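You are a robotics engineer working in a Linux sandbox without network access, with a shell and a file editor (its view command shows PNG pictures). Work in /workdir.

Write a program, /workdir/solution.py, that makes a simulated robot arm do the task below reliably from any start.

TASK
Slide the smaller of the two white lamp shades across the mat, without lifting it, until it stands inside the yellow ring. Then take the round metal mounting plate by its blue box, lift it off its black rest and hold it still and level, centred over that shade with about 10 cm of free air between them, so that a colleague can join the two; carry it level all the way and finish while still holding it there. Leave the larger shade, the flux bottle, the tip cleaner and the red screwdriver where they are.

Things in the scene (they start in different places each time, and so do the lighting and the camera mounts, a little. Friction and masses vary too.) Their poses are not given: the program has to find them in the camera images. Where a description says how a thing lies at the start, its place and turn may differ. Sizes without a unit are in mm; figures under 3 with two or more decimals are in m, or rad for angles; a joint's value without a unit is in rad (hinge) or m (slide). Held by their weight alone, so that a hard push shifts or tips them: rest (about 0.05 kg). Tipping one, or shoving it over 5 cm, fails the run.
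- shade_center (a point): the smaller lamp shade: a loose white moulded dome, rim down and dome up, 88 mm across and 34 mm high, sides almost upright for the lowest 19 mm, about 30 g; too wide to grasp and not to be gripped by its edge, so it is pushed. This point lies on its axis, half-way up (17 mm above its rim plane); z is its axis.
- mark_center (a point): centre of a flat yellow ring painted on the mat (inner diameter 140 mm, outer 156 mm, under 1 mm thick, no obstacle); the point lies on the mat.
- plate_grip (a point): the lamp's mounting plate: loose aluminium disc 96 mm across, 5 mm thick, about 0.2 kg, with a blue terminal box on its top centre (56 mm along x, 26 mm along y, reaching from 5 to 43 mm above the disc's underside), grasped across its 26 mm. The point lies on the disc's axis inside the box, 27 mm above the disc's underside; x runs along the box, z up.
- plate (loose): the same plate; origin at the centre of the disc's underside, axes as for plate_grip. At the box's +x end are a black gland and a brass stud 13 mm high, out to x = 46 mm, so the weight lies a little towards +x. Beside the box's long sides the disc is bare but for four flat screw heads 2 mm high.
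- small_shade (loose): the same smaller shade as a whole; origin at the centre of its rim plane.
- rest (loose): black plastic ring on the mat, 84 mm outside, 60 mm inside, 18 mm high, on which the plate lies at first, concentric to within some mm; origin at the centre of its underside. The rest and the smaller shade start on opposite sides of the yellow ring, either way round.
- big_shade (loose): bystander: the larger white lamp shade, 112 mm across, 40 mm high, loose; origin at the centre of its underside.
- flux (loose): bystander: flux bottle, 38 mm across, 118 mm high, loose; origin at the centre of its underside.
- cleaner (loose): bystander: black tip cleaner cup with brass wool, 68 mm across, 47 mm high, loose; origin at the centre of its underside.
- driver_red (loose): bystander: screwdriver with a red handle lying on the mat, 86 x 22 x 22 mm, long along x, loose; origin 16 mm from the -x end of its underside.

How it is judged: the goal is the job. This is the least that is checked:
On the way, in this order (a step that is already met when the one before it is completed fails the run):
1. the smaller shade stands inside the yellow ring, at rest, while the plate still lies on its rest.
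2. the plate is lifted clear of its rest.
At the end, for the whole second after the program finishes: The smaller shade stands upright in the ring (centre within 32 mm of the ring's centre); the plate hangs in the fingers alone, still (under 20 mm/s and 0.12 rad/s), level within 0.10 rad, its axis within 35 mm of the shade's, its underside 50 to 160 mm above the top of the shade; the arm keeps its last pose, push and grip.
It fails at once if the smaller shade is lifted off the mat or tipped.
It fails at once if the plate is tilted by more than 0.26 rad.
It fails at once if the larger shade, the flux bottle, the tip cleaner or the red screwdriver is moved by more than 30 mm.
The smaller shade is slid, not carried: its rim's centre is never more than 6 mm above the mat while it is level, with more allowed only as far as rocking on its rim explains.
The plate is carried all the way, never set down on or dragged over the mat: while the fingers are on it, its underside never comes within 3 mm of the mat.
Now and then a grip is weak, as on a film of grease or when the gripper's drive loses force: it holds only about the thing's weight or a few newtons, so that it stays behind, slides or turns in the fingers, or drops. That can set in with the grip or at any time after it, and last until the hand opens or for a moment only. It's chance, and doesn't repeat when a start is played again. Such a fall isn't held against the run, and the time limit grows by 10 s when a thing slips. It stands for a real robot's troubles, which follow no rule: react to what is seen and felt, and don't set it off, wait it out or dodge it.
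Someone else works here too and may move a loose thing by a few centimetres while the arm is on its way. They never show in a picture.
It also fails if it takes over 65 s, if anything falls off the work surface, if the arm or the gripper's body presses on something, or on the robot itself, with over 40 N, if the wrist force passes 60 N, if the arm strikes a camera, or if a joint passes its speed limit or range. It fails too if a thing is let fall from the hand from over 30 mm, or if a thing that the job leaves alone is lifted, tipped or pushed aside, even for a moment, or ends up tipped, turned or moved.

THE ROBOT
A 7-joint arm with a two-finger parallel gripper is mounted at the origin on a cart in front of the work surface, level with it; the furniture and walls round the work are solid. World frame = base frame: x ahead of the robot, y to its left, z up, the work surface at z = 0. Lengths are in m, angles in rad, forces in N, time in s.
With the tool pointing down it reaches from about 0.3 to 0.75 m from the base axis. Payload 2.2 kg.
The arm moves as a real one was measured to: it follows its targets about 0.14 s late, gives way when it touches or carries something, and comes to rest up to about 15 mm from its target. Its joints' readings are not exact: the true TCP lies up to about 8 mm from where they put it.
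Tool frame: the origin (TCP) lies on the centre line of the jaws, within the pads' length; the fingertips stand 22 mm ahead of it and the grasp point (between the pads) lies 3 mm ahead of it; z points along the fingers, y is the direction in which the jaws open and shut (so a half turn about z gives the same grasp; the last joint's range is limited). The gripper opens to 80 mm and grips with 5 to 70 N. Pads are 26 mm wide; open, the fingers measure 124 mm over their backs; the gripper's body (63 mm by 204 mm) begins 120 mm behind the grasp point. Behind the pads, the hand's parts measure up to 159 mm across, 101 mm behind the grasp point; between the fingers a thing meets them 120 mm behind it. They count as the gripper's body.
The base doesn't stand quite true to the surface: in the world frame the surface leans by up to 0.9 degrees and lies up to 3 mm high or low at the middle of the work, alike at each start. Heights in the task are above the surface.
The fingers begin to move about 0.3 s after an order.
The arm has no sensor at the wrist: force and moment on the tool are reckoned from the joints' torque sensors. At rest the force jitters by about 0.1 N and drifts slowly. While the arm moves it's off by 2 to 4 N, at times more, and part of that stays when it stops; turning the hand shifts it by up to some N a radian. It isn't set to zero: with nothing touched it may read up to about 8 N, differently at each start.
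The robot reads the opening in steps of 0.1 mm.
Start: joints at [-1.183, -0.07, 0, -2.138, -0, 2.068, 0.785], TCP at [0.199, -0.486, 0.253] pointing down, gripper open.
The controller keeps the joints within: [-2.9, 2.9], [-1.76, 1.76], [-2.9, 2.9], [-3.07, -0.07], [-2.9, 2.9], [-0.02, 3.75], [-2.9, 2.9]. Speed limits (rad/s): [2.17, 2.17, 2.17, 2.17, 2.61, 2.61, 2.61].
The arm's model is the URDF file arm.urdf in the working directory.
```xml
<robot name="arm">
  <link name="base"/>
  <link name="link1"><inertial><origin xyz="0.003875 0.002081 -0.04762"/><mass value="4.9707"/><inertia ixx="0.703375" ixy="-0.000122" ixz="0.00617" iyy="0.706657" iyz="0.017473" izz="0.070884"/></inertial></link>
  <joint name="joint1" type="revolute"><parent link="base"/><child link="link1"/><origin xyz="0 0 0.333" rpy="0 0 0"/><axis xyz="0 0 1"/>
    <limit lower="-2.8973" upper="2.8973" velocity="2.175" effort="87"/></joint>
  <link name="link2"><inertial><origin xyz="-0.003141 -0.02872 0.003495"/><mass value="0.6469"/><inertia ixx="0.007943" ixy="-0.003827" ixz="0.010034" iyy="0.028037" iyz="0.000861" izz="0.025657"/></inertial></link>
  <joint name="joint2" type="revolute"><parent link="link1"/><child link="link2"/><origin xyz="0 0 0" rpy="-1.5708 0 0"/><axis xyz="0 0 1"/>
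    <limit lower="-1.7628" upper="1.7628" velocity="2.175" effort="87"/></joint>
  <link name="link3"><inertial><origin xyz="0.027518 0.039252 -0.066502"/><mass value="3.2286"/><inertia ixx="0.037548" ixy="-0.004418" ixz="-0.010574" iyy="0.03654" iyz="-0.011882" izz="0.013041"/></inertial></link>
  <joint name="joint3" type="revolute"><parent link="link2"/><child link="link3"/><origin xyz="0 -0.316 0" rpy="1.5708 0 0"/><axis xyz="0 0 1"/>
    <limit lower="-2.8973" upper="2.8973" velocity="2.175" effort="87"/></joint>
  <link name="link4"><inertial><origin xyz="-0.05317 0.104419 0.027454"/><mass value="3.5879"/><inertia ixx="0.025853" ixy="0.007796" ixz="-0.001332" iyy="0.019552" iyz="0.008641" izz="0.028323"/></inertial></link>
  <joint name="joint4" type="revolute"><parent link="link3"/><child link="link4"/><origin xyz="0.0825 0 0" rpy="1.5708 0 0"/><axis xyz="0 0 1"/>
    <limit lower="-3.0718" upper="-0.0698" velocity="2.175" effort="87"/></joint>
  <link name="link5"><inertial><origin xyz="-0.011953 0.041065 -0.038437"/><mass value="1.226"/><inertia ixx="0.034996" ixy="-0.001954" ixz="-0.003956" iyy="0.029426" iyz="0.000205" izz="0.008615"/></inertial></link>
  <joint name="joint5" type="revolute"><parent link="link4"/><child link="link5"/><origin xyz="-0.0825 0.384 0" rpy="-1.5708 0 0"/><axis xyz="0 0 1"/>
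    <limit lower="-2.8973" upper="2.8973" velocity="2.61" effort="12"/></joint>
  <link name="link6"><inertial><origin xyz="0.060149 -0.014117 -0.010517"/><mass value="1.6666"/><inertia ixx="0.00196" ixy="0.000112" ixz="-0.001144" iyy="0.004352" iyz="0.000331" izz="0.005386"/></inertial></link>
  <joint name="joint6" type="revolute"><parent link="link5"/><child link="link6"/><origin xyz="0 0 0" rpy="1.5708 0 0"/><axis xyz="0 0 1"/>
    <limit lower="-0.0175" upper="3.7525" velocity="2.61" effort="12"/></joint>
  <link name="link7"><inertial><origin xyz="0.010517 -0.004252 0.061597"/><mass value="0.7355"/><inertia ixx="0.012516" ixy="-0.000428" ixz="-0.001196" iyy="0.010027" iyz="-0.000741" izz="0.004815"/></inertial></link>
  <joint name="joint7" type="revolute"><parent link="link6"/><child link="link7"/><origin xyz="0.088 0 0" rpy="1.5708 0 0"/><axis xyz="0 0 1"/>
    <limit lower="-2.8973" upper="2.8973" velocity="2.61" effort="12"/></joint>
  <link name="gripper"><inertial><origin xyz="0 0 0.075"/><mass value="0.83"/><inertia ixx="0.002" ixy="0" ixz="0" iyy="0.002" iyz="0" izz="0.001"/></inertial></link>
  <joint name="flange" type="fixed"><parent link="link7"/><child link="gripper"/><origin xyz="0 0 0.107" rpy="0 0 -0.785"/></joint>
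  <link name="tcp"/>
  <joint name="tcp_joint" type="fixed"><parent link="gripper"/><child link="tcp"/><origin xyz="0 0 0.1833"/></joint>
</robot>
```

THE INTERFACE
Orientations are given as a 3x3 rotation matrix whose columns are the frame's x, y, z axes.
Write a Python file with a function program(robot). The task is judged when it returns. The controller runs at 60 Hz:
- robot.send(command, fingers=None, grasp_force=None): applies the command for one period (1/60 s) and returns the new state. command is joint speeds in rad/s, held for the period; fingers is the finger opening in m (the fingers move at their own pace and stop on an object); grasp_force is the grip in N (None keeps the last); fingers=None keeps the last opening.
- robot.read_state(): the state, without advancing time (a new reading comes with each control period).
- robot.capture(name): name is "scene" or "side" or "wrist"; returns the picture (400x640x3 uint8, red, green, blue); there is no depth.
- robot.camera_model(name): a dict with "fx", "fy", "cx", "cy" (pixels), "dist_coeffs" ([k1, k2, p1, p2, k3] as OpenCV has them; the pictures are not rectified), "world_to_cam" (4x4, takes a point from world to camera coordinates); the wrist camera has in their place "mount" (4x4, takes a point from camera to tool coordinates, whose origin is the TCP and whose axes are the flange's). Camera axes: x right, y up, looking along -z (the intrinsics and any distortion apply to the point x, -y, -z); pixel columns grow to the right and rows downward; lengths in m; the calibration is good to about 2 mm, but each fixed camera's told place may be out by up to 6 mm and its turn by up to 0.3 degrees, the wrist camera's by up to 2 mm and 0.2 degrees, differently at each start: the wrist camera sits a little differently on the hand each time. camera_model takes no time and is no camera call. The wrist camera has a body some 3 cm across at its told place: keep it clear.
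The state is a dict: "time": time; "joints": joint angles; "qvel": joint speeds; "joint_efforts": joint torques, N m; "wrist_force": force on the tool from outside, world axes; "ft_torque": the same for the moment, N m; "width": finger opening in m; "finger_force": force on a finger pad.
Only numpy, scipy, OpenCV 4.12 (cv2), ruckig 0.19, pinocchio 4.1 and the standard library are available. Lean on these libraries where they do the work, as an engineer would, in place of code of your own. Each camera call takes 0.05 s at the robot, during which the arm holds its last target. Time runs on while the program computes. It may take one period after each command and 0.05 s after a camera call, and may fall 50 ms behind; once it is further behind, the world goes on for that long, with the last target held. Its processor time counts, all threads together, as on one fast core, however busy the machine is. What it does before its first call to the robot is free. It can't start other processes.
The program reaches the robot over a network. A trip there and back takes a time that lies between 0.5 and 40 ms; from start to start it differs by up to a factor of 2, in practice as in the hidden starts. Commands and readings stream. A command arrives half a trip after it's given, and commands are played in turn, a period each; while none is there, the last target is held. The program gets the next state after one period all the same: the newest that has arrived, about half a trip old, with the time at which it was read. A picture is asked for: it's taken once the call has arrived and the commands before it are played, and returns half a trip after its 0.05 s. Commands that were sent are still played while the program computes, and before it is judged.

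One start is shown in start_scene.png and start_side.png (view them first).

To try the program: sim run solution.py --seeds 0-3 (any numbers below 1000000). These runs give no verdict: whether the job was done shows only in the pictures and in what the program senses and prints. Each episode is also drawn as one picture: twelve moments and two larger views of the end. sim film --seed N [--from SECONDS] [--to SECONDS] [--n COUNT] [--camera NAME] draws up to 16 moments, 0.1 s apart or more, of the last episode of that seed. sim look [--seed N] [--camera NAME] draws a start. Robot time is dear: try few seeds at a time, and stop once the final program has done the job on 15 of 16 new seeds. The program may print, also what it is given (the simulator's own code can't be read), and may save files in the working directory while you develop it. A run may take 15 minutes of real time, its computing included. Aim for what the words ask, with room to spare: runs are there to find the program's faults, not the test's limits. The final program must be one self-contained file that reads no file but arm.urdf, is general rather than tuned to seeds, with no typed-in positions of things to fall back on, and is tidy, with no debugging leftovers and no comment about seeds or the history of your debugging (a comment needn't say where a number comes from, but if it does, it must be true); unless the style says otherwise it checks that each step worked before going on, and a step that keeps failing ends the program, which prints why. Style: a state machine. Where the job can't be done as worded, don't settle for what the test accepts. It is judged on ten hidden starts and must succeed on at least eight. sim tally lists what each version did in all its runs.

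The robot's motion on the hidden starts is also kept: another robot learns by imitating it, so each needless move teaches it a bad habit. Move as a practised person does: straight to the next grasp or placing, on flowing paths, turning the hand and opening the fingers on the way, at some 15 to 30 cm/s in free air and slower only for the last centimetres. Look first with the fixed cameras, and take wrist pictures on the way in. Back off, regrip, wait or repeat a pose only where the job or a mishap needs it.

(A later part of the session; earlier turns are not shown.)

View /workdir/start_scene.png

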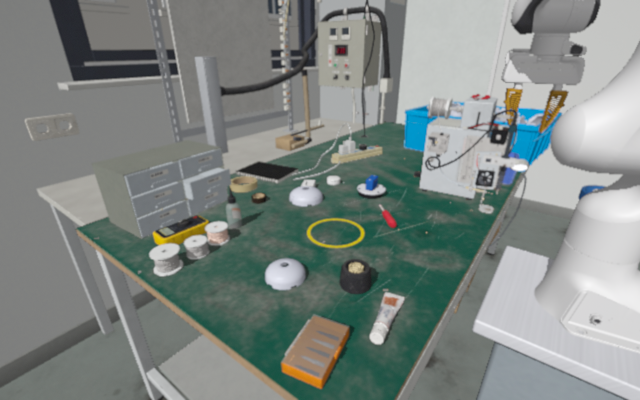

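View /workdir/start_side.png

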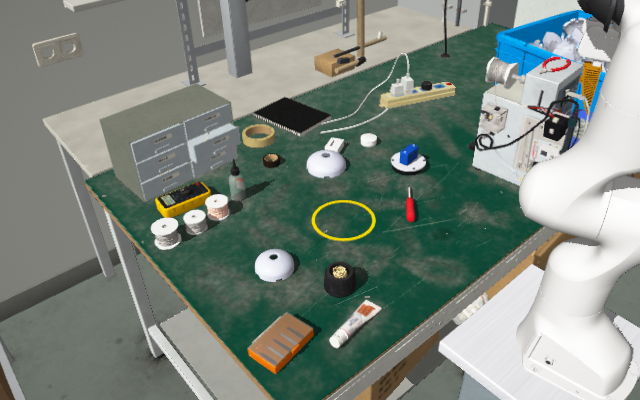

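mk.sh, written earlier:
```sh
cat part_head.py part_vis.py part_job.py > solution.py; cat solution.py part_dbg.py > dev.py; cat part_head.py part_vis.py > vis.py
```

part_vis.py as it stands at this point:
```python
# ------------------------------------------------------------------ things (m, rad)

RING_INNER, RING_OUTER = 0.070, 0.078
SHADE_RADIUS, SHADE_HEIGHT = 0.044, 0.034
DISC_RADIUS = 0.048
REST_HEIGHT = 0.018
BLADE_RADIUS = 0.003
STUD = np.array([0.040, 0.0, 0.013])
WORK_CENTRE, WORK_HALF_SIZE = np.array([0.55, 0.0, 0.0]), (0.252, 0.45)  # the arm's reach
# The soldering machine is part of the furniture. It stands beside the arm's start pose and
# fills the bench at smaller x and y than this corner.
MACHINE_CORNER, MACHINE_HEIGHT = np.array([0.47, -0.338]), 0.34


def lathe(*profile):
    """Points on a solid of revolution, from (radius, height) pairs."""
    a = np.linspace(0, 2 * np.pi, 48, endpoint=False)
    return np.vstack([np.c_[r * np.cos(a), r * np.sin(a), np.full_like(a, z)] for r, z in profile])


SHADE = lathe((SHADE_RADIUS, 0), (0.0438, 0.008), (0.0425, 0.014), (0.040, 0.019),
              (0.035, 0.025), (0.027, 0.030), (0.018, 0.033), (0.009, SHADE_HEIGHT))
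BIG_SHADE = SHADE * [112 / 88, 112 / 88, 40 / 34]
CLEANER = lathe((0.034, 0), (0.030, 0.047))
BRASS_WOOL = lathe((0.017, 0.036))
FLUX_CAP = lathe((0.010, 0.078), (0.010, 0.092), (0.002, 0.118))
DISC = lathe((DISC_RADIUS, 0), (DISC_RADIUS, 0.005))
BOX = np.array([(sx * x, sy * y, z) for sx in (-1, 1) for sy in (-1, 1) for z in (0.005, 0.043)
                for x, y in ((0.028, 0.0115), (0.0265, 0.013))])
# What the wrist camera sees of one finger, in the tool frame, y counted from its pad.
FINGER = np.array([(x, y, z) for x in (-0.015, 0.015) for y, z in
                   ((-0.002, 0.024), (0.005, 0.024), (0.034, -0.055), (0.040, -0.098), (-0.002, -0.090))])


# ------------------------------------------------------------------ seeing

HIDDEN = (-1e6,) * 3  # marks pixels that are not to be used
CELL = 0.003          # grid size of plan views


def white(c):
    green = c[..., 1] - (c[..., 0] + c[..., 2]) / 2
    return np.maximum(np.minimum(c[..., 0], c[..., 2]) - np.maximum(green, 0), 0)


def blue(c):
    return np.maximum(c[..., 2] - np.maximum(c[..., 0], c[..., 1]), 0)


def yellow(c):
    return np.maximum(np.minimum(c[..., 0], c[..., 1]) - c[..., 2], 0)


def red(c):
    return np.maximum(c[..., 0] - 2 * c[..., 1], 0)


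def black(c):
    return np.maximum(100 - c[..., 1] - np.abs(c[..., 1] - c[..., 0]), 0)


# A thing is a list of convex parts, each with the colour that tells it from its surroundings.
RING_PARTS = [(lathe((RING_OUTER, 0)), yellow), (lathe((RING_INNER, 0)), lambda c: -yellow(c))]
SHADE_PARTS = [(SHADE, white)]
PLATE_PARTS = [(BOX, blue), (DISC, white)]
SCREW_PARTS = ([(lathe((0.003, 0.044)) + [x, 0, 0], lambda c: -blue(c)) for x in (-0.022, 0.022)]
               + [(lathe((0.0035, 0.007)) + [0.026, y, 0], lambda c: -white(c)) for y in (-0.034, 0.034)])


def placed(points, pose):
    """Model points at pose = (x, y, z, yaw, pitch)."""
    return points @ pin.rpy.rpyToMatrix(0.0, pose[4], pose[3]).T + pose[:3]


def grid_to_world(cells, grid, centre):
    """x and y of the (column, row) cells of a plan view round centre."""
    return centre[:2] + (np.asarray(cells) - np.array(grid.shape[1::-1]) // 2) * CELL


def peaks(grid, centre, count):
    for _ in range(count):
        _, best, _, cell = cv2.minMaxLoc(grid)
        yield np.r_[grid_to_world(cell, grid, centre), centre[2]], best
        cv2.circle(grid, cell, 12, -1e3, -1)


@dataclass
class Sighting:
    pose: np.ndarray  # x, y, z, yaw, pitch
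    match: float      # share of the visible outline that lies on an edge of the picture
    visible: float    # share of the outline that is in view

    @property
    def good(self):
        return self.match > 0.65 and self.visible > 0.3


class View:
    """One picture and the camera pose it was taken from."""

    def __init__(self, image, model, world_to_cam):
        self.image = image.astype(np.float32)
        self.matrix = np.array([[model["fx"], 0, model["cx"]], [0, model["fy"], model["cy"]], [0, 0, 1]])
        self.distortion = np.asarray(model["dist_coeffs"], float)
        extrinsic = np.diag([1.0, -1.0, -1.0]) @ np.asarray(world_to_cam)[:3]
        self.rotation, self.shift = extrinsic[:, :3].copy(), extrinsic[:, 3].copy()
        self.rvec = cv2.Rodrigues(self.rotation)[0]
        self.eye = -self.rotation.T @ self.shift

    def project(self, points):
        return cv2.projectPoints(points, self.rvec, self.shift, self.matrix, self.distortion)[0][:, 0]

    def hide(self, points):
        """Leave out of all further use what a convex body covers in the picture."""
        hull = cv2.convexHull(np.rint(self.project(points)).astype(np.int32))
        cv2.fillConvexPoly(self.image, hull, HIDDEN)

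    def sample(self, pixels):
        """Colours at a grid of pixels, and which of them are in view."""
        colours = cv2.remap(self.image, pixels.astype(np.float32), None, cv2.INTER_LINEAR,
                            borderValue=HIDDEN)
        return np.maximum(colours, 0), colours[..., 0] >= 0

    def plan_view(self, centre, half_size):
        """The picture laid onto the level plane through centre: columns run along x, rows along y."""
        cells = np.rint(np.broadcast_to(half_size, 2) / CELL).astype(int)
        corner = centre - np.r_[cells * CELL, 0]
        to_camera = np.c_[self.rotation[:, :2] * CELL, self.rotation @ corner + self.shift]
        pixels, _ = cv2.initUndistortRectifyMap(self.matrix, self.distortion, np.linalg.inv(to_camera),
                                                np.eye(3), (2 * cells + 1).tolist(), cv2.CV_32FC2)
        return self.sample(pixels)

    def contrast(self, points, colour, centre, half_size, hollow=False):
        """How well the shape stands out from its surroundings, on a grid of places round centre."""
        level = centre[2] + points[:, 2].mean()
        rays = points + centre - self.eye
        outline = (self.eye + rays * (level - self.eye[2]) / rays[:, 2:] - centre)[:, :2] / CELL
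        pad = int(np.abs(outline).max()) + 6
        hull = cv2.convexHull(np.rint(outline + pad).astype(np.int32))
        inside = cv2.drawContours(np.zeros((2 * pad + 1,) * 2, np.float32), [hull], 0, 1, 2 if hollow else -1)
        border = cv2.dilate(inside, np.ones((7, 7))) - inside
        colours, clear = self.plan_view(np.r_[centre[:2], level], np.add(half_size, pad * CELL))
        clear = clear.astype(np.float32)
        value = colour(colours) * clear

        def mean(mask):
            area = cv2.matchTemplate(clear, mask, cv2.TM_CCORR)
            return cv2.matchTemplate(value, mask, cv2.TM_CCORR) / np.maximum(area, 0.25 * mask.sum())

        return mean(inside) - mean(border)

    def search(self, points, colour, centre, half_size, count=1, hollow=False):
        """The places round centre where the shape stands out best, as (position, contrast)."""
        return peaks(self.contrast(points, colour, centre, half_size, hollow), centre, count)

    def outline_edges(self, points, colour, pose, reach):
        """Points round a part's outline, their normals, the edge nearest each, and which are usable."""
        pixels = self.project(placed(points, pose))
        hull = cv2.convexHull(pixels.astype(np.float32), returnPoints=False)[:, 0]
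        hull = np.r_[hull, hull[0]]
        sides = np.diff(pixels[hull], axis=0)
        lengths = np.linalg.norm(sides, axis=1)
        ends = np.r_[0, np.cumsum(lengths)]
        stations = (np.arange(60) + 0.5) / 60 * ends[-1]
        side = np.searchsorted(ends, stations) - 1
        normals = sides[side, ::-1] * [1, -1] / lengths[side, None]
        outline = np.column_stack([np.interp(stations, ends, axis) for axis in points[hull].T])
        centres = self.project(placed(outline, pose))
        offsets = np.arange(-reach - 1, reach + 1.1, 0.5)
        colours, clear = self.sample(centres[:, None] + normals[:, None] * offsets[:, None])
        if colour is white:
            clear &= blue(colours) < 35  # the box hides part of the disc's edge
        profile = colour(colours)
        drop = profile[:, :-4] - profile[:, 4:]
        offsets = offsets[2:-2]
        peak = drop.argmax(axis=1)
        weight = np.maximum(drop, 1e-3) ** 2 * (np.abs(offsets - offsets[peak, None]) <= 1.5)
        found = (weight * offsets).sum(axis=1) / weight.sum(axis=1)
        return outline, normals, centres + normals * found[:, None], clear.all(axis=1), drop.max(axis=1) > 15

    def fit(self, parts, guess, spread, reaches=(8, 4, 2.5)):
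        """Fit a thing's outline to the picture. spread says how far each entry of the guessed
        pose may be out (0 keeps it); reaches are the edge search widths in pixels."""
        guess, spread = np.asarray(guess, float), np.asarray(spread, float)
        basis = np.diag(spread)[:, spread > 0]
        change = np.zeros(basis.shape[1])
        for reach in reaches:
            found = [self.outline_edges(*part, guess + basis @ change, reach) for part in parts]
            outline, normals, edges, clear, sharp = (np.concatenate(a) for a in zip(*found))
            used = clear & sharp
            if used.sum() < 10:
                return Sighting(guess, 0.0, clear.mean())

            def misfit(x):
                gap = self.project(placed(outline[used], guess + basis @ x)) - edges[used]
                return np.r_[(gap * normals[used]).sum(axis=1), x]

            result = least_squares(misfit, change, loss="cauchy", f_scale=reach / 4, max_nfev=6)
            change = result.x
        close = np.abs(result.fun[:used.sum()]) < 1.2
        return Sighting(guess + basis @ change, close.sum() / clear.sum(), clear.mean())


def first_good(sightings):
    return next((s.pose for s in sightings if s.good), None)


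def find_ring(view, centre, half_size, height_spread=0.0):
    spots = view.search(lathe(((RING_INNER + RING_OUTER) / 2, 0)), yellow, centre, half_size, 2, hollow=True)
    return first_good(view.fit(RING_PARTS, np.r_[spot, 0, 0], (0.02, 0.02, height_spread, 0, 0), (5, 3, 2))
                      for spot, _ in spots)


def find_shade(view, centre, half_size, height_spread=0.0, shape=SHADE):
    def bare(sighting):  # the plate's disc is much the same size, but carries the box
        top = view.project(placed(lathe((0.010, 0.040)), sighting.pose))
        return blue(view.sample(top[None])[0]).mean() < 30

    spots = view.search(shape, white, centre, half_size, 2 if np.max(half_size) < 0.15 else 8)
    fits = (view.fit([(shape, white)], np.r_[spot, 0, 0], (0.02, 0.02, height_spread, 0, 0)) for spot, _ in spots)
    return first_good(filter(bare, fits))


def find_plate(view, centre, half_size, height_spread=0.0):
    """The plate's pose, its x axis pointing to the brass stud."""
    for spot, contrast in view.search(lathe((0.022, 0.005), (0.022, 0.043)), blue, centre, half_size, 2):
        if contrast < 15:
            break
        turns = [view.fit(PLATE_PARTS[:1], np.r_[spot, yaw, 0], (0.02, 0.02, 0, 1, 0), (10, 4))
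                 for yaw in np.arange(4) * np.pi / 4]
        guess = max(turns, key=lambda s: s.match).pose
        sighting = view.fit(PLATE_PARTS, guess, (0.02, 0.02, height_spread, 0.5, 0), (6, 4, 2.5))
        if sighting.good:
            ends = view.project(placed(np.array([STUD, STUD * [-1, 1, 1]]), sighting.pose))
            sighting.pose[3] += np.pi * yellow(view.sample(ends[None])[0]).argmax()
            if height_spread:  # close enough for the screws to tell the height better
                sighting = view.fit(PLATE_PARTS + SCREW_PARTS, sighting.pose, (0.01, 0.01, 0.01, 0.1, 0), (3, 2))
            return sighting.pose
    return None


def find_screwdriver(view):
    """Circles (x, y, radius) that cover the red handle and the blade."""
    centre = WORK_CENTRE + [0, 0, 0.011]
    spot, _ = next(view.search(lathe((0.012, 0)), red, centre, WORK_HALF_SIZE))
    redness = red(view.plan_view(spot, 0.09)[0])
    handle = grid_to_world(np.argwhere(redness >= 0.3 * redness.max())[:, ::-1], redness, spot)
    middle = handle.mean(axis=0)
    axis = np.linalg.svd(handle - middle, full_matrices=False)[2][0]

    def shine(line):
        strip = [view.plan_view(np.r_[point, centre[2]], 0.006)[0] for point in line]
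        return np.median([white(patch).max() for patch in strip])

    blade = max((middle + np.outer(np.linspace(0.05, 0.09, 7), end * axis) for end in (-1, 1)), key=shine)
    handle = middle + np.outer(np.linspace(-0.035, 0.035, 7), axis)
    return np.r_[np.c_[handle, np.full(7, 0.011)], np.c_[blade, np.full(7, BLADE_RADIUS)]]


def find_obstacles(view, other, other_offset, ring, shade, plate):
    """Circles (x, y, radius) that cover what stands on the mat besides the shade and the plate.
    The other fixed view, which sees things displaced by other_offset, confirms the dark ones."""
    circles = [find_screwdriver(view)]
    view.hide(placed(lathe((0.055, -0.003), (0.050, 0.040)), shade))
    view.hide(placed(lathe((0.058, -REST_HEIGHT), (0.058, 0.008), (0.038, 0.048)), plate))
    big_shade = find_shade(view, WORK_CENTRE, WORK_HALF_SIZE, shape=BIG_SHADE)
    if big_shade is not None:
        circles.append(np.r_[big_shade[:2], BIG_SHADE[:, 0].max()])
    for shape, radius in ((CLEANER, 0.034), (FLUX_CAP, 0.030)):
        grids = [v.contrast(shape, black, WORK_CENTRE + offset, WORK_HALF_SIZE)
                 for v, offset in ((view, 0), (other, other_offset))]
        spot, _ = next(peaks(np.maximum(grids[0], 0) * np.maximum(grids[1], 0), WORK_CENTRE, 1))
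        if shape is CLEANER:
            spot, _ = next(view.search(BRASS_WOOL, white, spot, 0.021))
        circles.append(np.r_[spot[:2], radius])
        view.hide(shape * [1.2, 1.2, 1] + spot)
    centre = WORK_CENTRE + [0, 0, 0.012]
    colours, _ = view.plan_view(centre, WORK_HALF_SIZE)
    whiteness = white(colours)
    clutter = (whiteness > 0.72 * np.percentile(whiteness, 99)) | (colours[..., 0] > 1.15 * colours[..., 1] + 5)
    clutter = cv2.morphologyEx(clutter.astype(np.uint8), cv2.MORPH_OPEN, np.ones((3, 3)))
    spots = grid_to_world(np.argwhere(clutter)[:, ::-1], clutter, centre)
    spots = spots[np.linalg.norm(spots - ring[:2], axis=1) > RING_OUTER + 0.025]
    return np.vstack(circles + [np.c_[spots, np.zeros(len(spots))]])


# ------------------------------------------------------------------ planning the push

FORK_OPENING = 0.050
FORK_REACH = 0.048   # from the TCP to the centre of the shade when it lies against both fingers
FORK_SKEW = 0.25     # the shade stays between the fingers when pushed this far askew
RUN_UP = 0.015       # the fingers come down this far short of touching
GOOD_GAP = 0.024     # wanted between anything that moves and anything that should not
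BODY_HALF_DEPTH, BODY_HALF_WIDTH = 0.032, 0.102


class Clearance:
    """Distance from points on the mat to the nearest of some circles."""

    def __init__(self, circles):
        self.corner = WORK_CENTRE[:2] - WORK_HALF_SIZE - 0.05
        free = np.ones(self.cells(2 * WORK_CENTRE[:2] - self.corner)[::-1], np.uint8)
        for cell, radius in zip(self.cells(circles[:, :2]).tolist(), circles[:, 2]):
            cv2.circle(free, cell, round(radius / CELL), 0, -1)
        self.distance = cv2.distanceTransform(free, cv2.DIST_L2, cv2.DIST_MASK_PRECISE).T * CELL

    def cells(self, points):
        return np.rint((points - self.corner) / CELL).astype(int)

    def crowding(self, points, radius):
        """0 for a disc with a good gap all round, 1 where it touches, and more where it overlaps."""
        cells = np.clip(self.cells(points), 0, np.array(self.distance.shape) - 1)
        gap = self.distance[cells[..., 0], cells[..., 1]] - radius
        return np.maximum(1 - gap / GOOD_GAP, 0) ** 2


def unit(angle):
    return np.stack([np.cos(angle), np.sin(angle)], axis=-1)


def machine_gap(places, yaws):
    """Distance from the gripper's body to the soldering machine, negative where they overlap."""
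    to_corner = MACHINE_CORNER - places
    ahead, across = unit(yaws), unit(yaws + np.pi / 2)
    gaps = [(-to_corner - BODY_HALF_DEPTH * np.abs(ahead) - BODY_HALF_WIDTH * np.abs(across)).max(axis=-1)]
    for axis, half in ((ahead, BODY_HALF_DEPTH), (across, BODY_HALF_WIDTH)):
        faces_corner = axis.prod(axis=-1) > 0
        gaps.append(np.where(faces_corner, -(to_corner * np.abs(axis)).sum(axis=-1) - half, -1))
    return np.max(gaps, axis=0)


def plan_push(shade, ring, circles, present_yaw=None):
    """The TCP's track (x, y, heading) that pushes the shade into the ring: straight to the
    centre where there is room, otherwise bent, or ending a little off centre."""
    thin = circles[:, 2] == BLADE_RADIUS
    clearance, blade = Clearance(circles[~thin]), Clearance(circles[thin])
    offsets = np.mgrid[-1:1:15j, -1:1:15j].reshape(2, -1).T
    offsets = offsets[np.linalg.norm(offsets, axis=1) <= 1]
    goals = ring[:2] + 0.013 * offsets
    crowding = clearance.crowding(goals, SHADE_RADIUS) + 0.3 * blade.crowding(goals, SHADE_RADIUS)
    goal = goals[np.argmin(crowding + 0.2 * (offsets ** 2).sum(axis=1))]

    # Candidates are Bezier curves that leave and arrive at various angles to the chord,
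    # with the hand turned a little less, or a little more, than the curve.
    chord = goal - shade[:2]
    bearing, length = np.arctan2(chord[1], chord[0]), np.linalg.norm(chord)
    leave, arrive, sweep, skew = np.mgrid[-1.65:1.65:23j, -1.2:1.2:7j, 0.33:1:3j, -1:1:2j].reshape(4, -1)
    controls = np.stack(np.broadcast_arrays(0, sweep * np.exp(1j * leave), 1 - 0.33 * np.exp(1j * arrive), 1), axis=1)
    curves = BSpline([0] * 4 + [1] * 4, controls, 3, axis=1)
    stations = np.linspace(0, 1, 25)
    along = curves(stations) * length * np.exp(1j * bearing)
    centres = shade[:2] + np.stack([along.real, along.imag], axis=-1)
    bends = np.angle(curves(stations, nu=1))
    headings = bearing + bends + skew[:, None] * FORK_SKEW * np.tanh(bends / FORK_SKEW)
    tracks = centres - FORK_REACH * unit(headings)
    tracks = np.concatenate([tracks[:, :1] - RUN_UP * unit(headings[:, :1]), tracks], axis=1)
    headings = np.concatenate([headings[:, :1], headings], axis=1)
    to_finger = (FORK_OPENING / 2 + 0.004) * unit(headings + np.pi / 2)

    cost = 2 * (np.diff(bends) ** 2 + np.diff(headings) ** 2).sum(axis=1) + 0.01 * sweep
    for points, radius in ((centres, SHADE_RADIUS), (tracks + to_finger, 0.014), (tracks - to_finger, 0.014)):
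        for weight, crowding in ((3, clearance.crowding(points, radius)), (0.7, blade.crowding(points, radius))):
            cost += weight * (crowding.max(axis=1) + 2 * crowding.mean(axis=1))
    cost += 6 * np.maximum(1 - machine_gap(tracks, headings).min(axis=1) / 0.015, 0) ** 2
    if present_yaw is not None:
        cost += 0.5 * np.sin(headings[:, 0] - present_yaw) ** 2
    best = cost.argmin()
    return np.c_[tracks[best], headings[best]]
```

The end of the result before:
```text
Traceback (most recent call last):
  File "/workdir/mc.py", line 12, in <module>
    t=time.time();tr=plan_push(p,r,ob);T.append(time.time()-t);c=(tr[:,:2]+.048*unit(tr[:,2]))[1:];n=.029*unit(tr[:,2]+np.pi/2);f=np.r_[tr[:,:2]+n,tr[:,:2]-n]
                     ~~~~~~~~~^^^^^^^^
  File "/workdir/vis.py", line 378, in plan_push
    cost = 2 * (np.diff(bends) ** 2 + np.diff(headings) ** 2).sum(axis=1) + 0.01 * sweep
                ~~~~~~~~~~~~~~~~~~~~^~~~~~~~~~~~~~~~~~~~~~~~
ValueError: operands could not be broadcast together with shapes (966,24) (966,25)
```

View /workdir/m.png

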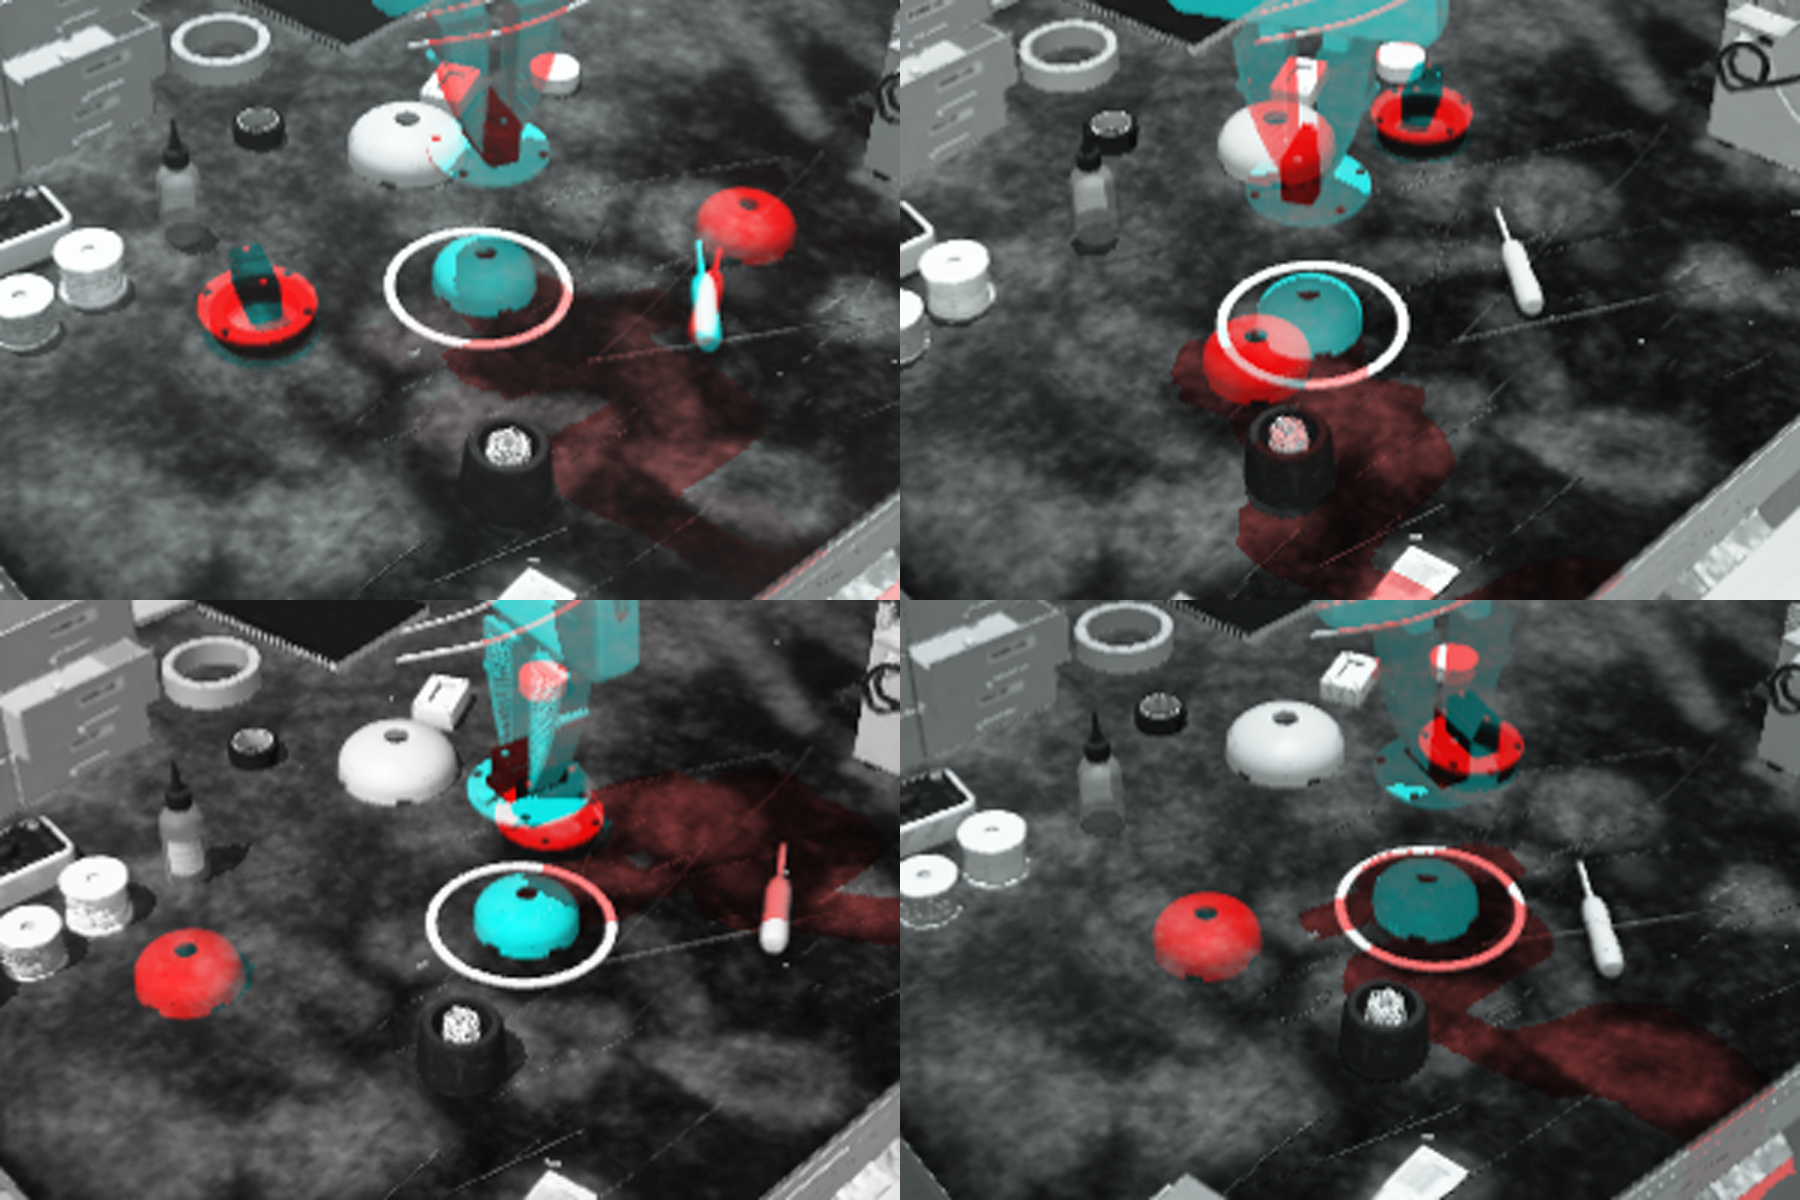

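```bash
cd /workdir; sed -i 's/np.diff(headings) \*\* 2/np.diff(headings[:, 1:]) ** 2/' part_vis.py; sh mk.sh; python3 mc.py
```

View /workdir/m.png

```text
1 2 [0.5073 0.1349] [ 14.  16. 281. 139.] [-120.  -45.   21.]
6 3 [ 0.5069 -0.1344] [ 18.  24. 105.  -9.] [92. 82. 40.]
6 4 [ 0.5133 -0.1606] [35. 51. 86. -7.] [68. 82. 80.]
7 3 [0.4432 0.1878] [  4.  20. 361. 173.] [-37. -49. -59.]
9 0 [ 0.4786 -0.2163] [ 25.  40.  10. -20.] [55. 68. 77.]
9 1 [ 0.458 -0.227] [36. 26. 14.  1.] [-19.  96. 124.]
9 2 [ 0.4812 -0.2432] [33. 22. -0. 14.] [-21. 101. 131.]
9 4 [ 0.5005 -0.2006] [ 29.  48.  21. -17.] [43. 71. 81.]
9 5 [ 0.4759 -0.1895] [  6.  19.  26. -40.] [52. 65. 96.]
9 6 [ 0.454  -0.2052] [ 14.  28.  10. -20.] [ 7. 68. 93.]
12 3 [0.4334 0.2643] [ 27.  23. 373.  82.] [   9.  -63. -126.]
12 5 [0.455  0.2229] [  5.  26. 396.  82.] [-38. -68. -77.]
16 5 [0.4446 0.2752] [ 32.  19. 382. 129.] [  15.  -76. -104.]
18 4 [ 0.4705 -0.1568] [ 5. 15. 55. 10.] [112.  76.  13.]
20 5 [ 0.6786 -0.2413] [  8.   6. 109. 128.] [ 91. 138.  84.]
21 4 [ 0.6779 -0.2195] [23. 19. 85. 45.] [ 75. 134.  78.]
22 5 [ 0.5439 -0.1188] [ 23.  34. 136. -14.] [ 76.  96. 128.]
22 6 [ 0.5306 -0.1422] [ 27.  28.  85. -15.] [ 44.  91. 121.]
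34 4 [ 0.6062 -0.0303] [ 16.  19. 226. 146.] [ 84. 149. 201.]
35 0 [ 0.5119 -0.257 ] [43. 58. -4. 32.] [66. 87. 96.]
35 1 [ 0.5097 -0.2839] [ 43.  76. -28.  26.] [ 57.  81. 123.]
35 2 [ 0.5341 -0.2723] [43. 73. -3. 43.] [ 43.  91. 127.]
35 5 [ 0.4897 -0.2416] [43. 56.  3. 19.] [76. 82. 91.]
35 6 [ 0.4875 -0.2685] [ 43.  56. -23.  25.] [77. 82. 92.]
40 1 [ 0.4777 -0.1429] [ 5. 14. 66.  5.] [115.  63.   6.]
51 0 [ 0.5145 -0.2735] [ 46.  62. -17.  28.] [57. 78. 87.]
51 1 [ 0.5088 -0.2471] [45. 59.  4.  2.] [63. 75. 85.]
51 2 [ 0.4888 -0.2652] [ 33.  22. -19.  42.] [-36. 101. 132.]
51 3 [ 0.4944 -0.2916] [ 46.  67. -43.  17.] [63. 75. 85.]
51 4 [ 0.5201 -0.2999] [ 46.  43. -32.  23.] [ 40.  77. 116.]
51 5 [ 0.5401 -0.2819] [46. 60. -5. 51.] [37. 83. 93.]
52 2 [0.4607 0.2053] [  8.  16. 287. 100.] [-102.  -54.  -26.]
55 4 [ 0.5422 -0.2703] [54. 45.  4. 28.] [ 46.  83. 122.]
55 5 [ 0.5427 -0.2973] [ 49.  39. -12.  50.] [ 29.  89. 122.]
55 6 [ 0.5664 -0.3103] [39. 29.  5. 79.] [ 15.  96. 126.]
57 5 [ 0.6881 -0.1819] [ 34.  19. 113.  59.] [197. 116.  87.]
59 1 [ 0.5008 -0.2328] [13. 29.  9.  8.] [-13. 110.  78.]
59 2 [ 0.5216 -0.25  ] [13. 25.  7.  4.] [54. 84. 93.]
59 5 [ 0.5306 -0.1968] [ 13.  34.  39. -26.] [38. 90. 83.]
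59 6 [ 0.5053 -0.2062] [ 13.  34.  15. -12.] [-2. 81. 88.]
419 [0.     0.     0.0263 0.0286] [0.0143 0.0024 0.0382 0.0477] [0.     0.2699 1.1435 1.7422] 0.016558681296847032
[ 0.6713 -0.1969  0.0181  2.0635  0.    ] 0.03951597213745117 0.04838421253770364
[ 0.6501  0.181   0.0176 -0.3236  0.    ] 0.0308530330657959 0.05392616045050541
[ 0.5933 -0.0951  0.0175  1.3468  0.    ] 0.03880453109741211 0.04978450324011746
[ 0.6386 -0.1647  0.0191 -0.2304  0.    ] 0.03430771827697754 0.05246757746566655
```

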